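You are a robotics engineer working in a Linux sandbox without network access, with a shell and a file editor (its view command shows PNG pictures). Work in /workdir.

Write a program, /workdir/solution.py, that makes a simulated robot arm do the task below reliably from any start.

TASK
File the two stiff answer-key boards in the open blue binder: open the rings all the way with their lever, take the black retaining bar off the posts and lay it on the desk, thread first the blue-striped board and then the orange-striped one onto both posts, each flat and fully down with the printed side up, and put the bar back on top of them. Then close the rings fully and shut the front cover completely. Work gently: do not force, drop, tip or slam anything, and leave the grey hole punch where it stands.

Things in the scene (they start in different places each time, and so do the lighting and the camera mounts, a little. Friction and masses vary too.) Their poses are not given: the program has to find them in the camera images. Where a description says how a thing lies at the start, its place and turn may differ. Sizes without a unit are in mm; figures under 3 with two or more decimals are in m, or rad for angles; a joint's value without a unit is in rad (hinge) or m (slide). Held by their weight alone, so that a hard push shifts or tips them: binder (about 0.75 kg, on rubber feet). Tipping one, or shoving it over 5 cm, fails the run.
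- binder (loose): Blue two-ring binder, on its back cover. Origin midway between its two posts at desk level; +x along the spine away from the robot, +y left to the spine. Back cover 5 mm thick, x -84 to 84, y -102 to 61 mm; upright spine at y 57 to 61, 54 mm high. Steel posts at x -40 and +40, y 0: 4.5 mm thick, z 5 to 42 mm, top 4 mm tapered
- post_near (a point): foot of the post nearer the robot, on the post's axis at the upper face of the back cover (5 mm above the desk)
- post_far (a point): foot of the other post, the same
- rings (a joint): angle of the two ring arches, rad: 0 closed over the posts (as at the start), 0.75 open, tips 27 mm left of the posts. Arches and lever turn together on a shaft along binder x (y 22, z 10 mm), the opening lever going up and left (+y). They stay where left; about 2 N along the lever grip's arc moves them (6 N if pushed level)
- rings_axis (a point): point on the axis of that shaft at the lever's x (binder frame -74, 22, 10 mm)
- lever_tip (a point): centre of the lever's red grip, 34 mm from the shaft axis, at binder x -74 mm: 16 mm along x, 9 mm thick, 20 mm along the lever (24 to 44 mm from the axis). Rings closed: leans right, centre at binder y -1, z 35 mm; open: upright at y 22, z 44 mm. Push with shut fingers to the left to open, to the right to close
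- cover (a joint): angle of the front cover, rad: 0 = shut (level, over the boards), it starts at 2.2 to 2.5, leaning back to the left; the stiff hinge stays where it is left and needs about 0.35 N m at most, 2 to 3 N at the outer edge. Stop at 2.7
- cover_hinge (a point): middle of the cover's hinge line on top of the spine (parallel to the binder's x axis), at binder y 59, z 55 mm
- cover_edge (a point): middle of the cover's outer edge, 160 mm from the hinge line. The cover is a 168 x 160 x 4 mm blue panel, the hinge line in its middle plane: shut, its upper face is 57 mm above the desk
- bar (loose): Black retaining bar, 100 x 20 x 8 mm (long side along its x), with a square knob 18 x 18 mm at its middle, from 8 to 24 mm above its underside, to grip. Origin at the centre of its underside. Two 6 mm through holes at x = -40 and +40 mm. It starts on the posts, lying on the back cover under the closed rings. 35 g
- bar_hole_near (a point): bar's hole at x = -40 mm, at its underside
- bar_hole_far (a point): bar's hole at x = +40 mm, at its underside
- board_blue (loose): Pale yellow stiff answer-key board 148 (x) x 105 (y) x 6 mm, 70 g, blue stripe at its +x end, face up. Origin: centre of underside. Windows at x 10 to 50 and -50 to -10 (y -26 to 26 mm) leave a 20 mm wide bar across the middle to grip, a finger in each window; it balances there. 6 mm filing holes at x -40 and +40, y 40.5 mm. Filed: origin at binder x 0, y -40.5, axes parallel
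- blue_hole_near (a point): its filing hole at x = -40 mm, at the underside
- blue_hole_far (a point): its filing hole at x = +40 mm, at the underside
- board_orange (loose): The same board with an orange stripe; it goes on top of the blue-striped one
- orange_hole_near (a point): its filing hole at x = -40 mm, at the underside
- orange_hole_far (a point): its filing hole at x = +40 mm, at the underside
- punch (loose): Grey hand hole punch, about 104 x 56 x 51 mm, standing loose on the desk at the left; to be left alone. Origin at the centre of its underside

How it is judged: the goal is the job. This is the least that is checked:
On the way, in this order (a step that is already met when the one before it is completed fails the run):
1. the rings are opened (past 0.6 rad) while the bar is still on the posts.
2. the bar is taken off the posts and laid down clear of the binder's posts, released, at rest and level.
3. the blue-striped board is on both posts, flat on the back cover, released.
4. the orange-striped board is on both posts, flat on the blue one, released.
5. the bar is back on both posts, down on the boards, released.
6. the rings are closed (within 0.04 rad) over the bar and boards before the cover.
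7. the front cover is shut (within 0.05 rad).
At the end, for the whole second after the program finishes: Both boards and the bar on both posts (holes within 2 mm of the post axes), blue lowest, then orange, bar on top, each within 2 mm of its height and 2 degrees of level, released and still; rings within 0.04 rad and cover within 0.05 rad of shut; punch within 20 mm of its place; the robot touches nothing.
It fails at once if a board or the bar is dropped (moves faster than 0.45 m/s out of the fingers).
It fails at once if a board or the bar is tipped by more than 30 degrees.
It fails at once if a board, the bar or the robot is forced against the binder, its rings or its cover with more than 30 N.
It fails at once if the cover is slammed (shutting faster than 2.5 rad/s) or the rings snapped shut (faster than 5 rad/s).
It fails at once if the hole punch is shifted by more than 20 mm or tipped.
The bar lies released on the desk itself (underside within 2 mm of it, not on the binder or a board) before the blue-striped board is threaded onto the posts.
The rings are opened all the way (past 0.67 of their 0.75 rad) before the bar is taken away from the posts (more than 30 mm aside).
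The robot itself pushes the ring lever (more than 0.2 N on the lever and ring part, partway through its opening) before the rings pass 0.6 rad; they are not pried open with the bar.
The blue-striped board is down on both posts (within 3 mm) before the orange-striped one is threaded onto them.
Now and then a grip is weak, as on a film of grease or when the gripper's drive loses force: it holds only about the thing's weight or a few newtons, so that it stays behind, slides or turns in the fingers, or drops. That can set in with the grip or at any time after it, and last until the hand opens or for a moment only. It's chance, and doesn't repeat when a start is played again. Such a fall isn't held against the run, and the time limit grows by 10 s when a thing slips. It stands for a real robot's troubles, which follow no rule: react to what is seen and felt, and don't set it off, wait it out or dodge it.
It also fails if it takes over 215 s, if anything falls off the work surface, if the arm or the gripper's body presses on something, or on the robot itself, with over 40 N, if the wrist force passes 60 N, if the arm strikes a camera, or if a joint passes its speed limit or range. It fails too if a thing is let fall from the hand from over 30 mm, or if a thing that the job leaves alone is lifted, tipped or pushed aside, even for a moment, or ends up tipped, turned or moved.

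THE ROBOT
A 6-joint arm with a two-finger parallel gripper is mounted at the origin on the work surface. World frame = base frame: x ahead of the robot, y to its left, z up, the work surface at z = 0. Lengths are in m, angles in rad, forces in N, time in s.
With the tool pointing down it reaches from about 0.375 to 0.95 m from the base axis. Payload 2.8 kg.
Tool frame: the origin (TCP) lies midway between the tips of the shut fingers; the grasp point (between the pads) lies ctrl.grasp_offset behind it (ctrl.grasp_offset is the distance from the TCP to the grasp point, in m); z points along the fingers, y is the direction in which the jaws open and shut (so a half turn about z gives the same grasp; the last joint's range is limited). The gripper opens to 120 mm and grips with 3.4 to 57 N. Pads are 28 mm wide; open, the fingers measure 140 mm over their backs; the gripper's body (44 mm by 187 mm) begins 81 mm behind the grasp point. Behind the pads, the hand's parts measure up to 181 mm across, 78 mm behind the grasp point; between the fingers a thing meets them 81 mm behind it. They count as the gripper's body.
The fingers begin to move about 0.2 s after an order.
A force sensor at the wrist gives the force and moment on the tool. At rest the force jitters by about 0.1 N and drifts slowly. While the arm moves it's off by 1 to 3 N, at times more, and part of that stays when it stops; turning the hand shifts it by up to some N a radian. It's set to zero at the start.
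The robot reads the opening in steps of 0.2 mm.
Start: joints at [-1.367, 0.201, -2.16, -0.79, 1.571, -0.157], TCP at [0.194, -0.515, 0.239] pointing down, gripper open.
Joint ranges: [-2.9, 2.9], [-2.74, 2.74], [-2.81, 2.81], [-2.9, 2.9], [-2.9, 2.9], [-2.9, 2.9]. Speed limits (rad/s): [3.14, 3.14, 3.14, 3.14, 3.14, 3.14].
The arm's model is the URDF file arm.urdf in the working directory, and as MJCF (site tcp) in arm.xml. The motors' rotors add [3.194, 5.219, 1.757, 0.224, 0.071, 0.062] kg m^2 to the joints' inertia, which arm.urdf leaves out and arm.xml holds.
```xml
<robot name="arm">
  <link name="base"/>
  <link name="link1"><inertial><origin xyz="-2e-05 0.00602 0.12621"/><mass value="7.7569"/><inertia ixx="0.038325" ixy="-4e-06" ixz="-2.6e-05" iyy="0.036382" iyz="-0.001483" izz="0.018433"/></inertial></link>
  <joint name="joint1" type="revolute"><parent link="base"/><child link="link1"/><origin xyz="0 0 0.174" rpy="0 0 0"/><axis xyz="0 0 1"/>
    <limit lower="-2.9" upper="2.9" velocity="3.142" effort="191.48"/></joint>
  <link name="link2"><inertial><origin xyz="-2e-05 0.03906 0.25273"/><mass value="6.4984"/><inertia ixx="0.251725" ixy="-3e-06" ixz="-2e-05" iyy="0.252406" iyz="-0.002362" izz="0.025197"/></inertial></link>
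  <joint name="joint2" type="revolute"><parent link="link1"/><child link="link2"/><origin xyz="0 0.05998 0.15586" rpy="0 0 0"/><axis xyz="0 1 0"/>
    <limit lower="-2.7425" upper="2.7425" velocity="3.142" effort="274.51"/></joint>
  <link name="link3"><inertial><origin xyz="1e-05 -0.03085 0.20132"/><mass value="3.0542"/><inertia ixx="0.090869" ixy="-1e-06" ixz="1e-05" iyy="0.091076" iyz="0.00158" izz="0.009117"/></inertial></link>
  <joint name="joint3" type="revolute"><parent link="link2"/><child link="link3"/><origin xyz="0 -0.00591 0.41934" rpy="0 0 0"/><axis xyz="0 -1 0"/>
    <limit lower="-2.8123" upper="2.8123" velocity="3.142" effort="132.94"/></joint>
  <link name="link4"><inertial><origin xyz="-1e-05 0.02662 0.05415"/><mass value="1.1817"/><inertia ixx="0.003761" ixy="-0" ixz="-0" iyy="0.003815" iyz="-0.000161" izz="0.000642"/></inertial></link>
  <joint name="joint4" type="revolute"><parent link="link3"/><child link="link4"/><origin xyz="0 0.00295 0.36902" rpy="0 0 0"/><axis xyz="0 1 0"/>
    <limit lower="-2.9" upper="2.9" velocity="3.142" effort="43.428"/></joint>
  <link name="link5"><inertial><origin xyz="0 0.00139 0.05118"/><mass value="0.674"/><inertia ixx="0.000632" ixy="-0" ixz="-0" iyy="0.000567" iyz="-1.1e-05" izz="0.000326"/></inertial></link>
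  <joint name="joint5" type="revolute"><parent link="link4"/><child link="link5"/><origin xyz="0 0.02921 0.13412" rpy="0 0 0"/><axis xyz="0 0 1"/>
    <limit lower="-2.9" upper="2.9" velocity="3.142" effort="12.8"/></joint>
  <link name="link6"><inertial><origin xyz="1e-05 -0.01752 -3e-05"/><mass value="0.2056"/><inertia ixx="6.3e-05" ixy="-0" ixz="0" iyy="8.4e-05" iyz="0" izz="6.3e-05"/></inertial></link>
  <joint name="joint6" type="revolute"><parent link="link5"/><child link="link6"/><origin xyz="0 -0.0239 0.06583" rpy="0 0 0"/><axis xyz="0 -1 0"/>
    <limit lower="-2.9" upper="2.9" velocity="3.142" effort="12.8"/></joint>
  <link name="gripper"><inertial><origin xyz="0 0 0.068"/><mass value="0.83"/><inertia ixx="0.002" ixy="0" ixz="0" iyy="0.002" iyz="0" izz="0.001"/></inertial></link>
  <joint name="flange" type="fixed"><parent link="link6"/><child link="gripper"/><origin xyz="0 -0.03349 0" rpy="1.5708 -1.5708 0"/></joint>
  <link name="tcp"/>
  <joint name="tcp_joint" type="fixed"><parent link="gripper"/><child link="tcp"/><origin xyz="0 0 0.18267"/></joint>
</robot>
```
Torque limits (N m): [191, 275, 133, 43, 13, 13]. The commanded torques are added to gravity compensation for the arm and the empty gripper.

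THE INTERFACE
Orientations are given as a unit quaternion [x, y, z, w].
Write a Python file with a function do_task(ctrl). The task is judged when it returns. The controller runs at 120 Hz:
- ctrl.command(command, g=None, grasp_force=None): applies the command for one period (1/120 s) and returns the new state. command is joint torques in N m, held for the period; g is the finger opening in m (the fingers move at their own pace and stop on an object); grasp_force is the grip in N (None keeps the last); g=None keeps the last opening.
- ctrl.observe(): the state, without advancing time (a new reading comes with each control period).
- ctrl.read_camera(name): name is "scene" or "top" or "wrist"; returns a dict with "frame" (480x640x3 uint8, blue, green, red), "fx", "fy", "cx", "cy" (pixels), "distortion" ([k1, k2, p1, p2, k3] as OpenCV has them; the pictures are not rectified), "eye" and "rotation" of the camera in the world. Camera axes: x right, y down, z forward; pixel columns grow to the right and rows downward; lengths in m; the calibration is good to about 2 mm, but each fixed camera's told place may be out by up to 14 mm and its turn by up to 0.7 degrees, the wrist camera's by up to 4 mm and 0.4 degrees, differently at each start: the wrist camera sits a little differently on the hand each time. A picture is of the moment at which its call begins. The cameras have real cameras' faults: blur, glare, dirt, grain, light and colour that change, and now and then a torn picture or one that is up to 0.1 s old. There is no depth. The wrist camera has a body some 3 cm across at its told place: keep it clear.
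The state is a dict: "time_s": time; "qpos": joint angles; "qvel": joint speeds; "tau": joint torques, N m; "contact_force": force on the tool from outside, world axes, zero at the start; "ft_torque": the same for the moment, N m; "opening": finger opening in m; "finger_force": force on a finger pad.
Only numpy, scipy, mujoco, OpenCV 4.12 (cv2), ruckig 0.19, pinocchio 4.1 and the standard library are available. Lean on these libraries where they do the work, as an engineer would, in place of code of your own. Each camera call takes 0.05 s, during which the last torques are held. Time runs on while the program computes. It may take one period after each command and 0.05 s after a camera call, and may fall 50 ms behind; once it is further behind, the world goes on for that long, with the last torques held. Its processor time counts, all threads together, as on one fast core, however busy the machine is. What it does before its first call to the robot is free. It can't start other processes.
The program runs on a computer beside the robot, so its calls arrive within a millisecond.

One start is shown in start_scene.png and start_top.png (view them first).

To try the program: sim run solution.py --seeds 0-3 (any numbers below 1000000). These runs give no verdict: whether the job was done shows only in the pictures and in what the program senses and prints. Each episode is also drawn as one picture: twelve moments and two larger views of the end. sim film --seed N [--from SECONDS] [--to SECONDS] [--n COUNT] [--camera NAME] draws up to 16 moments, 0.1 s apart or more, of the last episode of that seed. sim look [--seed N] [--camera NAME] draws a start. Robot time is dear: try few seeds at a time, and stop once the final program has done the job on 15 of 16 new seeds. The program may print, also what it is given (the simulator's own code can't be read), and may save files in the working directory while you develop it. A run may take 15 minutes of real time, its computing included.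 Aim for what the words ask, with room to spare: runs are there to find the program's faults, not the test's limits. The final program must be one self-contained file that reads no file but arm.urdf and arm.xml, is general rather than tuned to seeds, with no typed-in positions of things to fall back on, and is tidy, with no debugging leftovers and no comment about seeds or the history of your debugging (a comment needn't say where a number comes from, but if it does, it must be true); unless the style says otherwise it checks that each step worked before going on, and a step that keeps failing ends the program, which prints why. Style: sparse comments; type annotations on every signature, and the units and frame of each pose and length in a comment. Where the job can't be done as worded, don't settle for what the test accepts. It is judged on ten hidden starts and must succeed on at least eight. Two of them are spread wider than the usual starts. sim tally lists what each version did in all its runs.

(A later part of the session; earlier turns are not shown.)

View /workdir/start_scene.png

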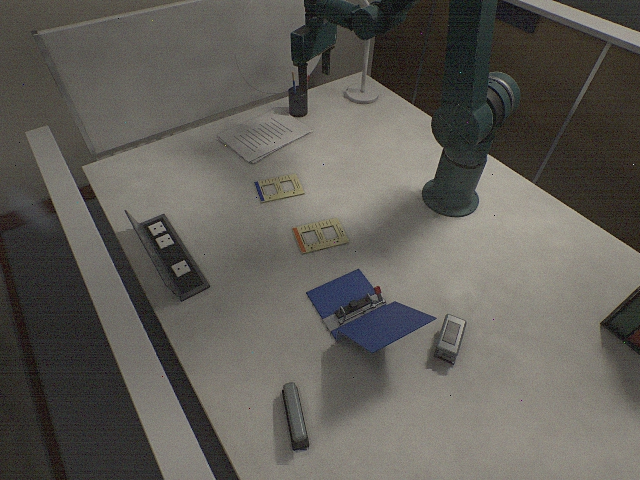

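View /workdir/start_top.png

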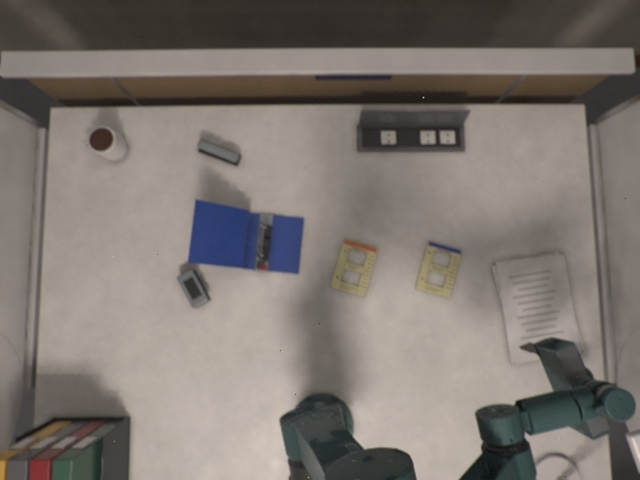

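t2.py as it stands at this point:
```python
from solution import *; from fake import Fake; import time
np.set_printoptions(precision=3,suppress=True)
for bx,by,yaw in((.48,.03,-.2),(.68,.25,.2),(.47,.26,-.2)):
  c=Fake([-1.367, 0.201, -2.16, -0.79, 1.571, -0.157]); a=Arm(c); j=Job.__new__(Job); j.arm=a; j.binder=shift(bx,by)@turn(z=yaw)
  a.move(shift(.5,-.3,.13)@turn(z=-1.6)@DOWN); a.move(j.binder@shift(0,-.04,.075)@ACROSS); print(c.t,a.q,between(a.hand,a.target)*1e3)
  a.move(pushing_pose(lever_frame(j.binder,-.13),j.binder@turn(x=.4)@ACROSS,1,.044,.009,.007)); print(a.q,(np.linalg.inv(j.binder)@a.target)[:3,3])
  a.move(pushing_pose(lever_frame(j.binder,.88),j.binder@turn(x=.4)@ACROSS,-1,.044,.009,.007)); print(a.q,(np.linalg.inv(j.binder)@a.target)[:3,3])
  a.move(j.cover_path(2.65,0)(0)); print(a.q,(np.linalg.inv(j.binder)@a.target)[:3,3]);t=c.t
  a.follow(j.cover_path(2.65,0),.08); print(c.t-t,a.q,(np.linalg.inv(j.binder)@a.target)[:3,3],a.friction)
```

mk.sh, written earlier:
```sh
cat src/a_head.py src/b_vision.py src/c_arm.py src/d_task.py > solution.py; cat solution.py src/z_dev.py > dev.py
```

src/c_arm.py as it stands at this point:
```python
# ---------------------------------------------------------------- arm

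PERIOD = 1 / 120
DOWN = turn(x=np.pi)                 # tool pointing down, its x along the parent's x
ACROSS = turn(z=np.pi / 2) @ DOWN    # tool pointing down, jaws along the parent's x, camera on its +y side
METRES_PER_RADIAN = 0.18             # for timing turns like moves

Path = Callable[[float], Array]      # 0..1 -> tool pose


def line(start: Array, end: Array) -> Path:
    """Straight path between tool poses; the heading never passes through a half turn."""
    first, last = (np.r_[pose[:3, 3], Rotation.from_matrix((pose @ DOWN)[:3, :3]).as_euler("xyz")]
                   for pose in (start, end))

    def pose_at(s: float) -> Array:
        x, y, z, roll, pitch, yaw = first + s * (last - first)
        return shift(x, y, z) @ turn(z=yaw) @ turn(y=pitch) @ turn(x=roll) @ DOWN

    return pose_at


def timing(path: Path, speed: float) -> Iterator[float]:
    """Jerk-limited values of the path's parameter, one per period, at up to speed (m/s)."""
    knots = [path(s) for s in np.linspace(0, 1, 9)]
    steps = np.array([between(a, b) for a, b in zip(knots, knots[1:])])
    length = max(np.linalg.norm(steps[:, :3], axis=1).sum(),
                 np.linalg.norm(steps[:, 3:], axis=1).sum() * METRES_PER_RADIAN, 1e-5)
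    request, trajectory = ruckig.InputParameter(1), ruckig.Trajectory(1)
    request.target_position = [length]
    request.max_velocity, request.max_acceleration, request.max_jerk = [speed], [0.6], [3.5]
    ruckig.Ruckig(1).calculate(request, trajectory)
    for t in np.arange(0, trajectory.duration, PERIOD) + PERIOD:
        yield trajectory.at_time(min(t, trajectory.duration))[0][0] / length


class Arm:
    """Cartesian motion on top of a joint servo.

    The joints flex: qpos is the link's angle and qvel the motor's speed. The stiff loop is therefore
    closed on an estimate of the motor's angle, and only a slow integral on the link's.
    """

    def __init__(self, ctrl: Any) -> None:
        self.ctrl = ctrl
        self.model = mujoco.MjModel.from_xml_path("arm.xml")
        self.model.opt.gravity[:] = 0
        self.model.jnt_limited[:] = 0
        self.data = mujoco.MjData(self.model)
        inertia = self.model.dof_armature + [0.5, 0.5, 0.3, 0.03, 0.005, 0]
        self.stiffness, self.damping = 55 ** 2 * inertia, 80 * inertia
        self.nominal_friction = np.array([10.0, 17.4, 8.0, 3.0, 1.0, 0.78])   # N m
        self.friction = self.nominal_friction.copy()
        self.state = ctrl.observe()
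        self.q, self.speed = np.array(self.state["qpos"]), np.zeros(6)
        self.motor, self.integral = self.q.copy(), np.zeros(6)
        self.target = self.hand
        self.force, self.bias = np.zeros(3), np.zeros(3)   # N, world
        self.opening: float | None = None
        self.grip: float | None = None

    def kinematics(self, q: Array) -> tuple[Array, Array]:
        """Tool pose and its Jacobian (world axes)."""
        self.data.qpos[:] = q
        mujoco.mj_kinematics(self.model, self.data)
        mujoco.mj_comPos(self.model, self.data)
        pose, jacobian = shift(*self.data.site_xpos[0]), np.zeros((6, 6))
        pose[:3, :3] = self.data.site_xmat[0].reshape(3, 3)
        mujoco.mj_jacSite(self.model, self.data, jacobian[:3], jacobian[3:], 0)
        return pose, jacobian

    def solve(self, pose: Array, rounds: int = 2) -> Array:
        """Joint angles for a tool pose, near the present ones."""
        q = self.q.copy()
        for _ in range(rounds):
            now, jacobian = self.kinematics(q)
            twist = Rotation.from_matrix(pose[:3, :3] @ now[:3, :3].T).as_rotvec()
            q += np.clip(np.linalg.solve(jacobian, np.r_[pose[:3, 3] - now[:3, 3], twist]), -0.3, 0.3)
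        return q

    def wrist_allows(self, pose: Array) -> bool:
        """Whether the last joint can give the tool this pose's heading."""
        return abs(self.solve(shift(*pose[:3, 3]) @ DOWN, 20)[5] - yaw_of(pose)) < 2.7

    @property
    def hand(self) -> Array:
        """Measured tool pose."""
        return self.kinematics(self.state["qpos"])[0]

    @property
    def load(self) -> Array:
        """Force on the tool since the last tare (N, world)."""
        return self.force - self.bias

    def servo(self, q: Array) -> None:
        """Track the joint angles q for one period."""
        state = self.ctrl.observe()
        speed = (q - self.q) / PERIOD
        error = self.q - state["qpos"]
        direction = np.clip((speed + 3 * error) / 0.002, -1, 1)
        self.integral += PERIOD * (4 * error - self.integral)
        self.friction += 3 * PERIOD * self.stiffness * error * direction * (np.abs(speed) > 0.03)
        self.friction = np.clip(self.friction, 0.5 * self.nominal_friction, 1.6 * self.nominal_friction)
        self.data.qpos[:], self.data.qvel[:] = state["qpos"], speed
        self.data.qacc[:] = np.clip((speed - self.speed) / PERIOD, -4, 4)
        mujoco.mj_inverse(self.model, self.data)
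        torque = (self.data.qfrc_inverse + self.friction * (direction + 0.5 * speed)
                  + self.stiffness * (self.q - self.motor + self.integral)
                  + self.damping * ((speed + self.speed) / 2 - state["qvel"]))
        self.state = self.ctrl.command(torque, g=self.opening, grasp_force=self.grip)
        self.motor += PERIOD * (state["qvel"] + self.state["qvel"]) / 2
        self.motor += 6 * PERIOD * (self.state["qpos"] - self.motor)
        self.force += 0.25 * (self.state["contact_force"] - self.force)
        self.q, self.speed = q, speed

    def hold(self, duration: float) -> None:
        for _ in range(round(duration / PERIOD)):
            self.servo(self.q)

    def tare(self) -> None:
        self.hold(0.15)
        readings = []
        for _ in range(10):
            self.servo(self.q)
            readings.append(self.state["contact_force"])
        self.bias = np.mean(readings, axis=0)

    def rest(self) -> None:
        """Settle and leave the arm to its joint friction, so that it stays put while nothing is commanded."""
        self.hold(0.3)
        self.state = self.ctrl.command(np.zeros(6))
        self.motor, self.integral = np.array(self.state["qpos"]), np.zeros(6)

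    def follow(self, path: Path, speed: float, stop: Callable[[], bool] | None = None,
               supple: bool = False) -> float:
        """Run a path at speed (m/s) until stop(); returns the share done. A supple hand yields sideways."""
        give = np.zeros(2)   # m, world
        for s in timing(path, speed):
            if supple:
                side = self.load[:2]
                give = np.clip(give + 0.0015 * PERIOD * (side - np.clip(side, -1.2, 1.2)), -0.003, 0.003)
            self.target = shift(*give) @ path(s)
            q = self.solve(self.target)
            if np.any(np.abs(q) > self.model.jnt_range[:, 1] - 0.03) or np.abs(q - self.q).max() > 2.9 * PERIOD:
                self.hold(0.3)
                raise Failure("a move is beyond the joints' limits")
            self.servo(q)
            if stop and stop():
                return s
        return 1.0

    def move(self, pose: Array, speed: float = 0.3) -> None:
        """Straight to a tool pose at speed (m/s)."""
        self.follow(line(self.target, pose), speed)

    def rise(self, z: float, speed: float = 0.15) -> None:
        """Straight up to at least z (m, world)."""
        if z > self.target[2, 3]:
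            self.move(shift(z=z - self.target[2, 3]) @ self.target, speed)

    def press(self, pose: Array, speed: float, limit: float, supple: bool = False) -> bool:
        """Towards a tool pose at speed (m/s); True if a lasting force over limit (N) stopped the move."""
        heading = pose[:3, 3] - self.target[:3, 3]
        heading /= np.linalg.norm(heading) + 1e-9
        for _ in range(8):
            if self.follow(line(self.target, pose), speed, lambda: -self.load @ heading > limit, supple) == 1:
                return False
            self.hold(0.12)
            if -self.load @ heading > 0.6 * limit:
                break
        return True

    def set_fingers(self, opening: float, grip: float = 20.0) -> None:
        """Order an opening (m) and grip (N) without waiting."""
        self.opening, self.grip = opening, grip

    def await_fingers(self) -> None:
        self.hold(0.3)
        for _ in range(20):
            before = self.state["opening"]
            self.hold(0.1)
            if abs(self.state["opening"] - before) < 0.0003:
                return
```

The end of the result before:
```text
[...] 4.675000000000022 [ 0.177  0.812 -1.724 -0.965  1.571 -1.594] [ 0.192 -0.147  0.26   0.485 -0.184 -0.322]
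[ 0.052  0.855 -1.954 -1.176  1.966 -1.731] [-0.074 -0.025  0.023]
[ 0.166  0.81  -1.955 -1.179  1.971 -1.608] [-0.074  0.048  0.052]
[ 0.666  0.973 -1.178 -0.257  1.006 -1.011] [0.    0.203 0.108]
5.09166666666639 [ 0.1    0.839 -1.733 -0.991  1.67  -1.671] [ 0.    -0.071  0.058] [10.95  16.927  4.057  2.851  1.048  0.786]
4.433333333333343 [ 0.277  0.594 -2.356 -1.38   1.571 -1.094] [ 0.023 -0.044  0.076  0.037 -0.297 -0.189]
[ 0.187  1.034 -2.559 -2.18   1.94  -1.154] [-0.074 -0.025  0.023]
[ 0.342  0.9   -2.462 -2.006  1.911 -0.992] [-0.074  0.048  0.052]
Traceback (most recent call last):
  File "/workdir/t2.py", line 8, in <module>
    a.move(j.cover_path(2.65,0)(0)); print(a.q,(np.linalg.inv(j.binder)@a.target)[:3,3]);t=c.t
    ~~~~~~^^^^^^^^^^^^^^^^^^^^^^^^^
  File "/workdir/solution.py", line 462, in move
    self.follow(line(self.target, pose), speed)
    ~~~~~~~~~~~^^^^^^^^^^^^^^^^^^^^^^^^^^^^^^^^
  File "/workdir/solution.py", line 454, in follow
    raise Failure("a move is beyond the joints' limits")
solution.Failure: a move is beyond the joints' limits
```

```bash
cd /workdir; python3 - <<'E'
s=open('src/c_arm.py').read()
a=s.index('def timing'); b=s.index('class Arm')
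s=s[:a]+'''def timing(length: float, speed: float) -> Iterator[float]:
    """Jerk-limited shares of a length (m), one per period, at up to speed (m/s)."""
    request, trajectory = ruckig.InputParameter(1), ruckig.Trajectory(1)
    request.target_position = [length]
    request.max_velocity, request.max_acceleration, request.max_jerk = [speed], [0.6], [3.5]
    ruckig.Ruckig(1).calculate(request, trajectory)
    for t in np.arange(0, trajectory.duration, PERIOD) + PERIOD:
        yield trajectory.at_time(min(t, trajectory.duration))[0][0] / length


'''+s[b:]
s=s.replace('''    def solve(self, pose: Array, rounds: int = 2) -> Array:
        """Joint angles for a tool pose, near the present ones."""
        q = self.q.copy()
''','''    def solve(self, pose: Array, near: Array, rounds: int) -> Array:
        """Joint angles for a tool pose, starting from the joint angles near."""
        q = near.copy()
''').replace('@ DOWN, 20)','@ DOWN, self.q, 20)')
s=s.replace('METRES_PER_RADIAN = 0.18             # for timing turns like moves','METRES_PER_RADIAN = 0.17             # for timing a joint\'s turn like a move')
a=s.index('        give = np.zeros(2)'); b=s.index('            if stop and stop')
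s=s[:a]+'''        give = np.zeros(2)   # m, world
        for s in timing(self.length_of(path), speed):
            if supple:
                side = self.load[:2]
                give = np.clip(give + 0.0015 * PERIOD * (side - np.clip(side, -1.2, 1.2)), -0.003, 0.003)
            self.target = shift(*give) @ path(s)
            self.servo(self.solve(self.target, self.q, 2))
'''+s[b:]
s=s.replace('    def follow(','''    def length_of(self, path: Path, pieces: int = 8) -> float:
        """The length (m) to time a path by, which also bounds the joints' speeds."""
        poses = [path(s) for s in np.linspace(0, 1, pieces + 1)]
        joints = [self.q]
        for pose in poses[1:]:
            joints.append(self.solve(pose, joints[-1], 3))
        if np.any(np.abs(joints) > self.model.jnt_range[:, 1] - 0.02):
            raise Failure("a move is beyond the joints' ranges")
        travel = np.linalg.norm(np.diff([pose[:3, 3] for pose in poses], axis=0), axis=1).sum()
        return max(travel, np.abs(np.diff(joints, axis=0)).max() * pieces * METRES_PER_RADIAN, 1e-5)

    def follow(''').replace('self.friction += 3 *','self.friction += 1.5 *')
open('src/c_arm.py','w').write(s)
E
sh mk.sh; python3 t2.py | tail -5; sim run dev.py --seeds 0; cat d/r_*.txt
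```

```text
4.400000000000008 [ 0.277  0.594 -2.356 -1.38   1.571 -1.094] [ 0.034 -0.056  0.073  0.038 -0.303 -0.216]
[ 0.187  1.034 -2.559 -2.18   1.94  -1.154] [-0.074 -0.025  0.023]
[ 0.342  0.9   -2.462 -2.006  1.911 -0.992] [-0.074  0.048  0.052]
[ 0.731  0.865 -1.275 -0.029  1.205 -0.537] [-0.     0.203  0.108]
5.091666666666377 [ 0.174  0.669 -2.436 -1.572  1.664 -1.195] [ 0.    -0.071  0.058] [ 9.72  13.067  9.776  2.925  1.038  0.786]
seed 0: stopped at 143.98 s: the program stopped with an error, or used up its computing time (143.98 s, 0.46 s of it while the program computed)
  peaks (forces smoothed over 0.04 s; joint_speed as a share of its limit): {'wrist_N': 17.23, 'joint_speed': 0.56}
  printed:
    Traceback (most recent call last):
      File "/workdir/dev.py", line 1044, in do_task
        pickle.dump((np.array(_L),_P,_M),open(f'd/r_{tag}.pkl','wb')); open(f'd/r_{tag}.txt','w').write('\n'.join(_M)+'\n')
        ~~~~~~~~~~~^^^^^^^^^^^^^^^^^^^^^^^^^^^^^^^^^^^^^^^^^^^^^^^^^^
    OSError: [Errno 27] File too large
      24.1 s  the rings are at 0.750 rad
      37.7 s  the bar lies on the desk
      59.3 s  the blue board is filed
      76.4 s  the orange board is filed
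      83.7 s  the bar has moved in the fingers
      96.9 s  the bar has moved in the fingers
     109.8 s  the bar has moved in the fingers
     122.0 s  the bar has moved in the fingers
     143.5 s  giving up: the bar could not be filed
    tag 4191_58
seed 0 drawn, picture: /workdir/pics/film_3_0.png
1 run
cat: 'd/r_*.txt': No such file or directory
```

View /workdir/pics/film_3_0.png

```bash
cd /workdir; ls -la d; sim film --seed 0 --from 79 --to 96 --n 12 --camera wrist
```

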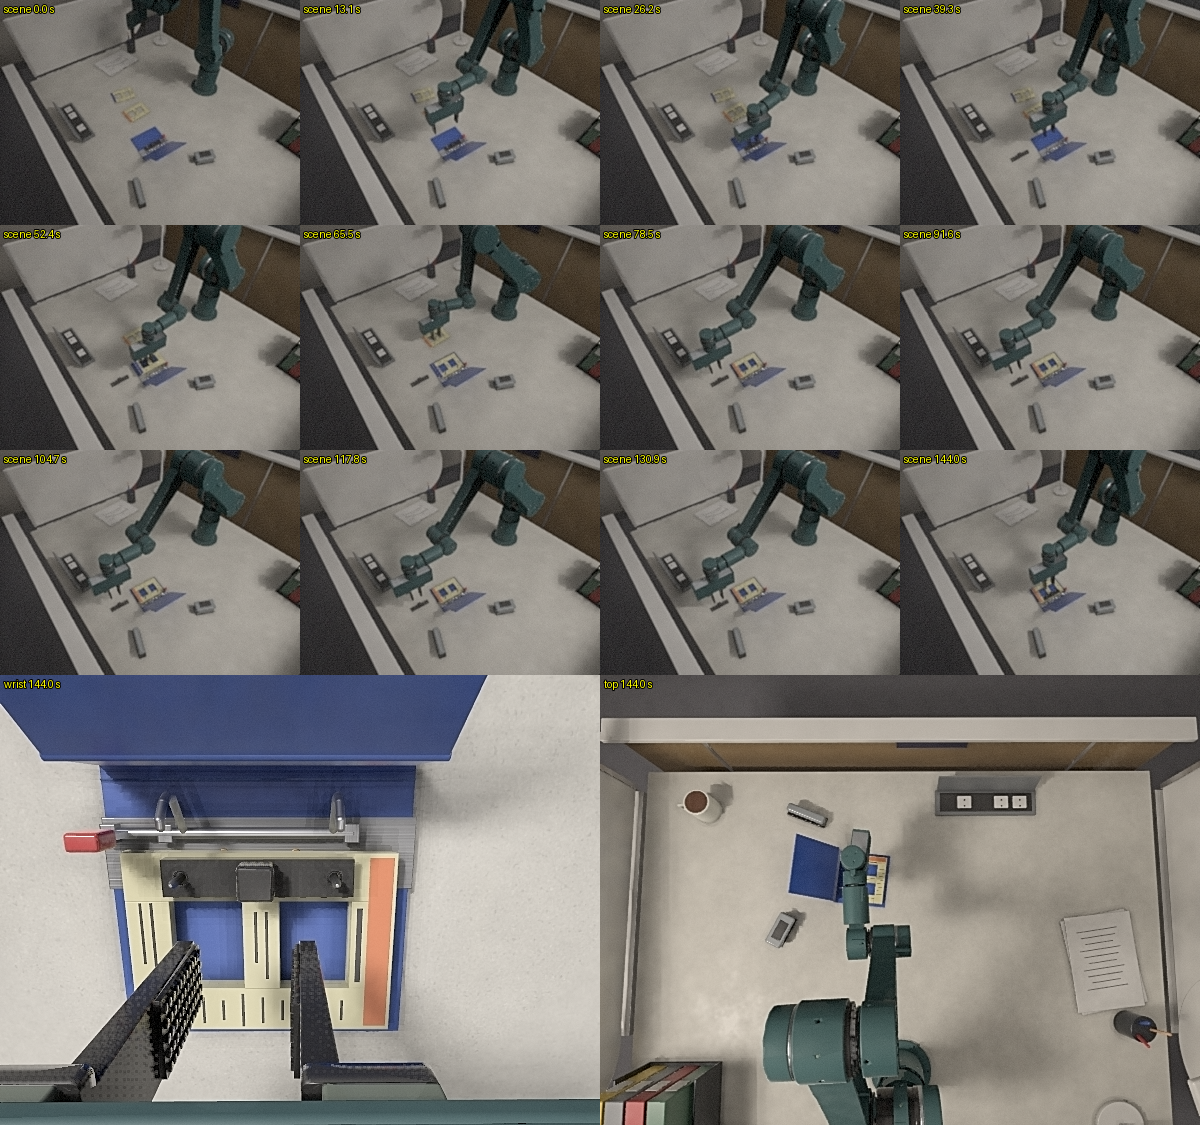

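```text
total 79428
drwxr-xr-x 2 agent agent     4096 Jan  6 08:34 .
drwxr-xr-x 5 agent agent     4096 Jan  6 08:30 ..
-rw-r--r-- 1 agent agent 14213506 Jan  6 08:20 p1.pkl
-rw-r--r-- 1 agent agent 67108864 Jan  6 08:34 r_4191_58.pkl
picture: /workdir/pics/part_0_0.png
```

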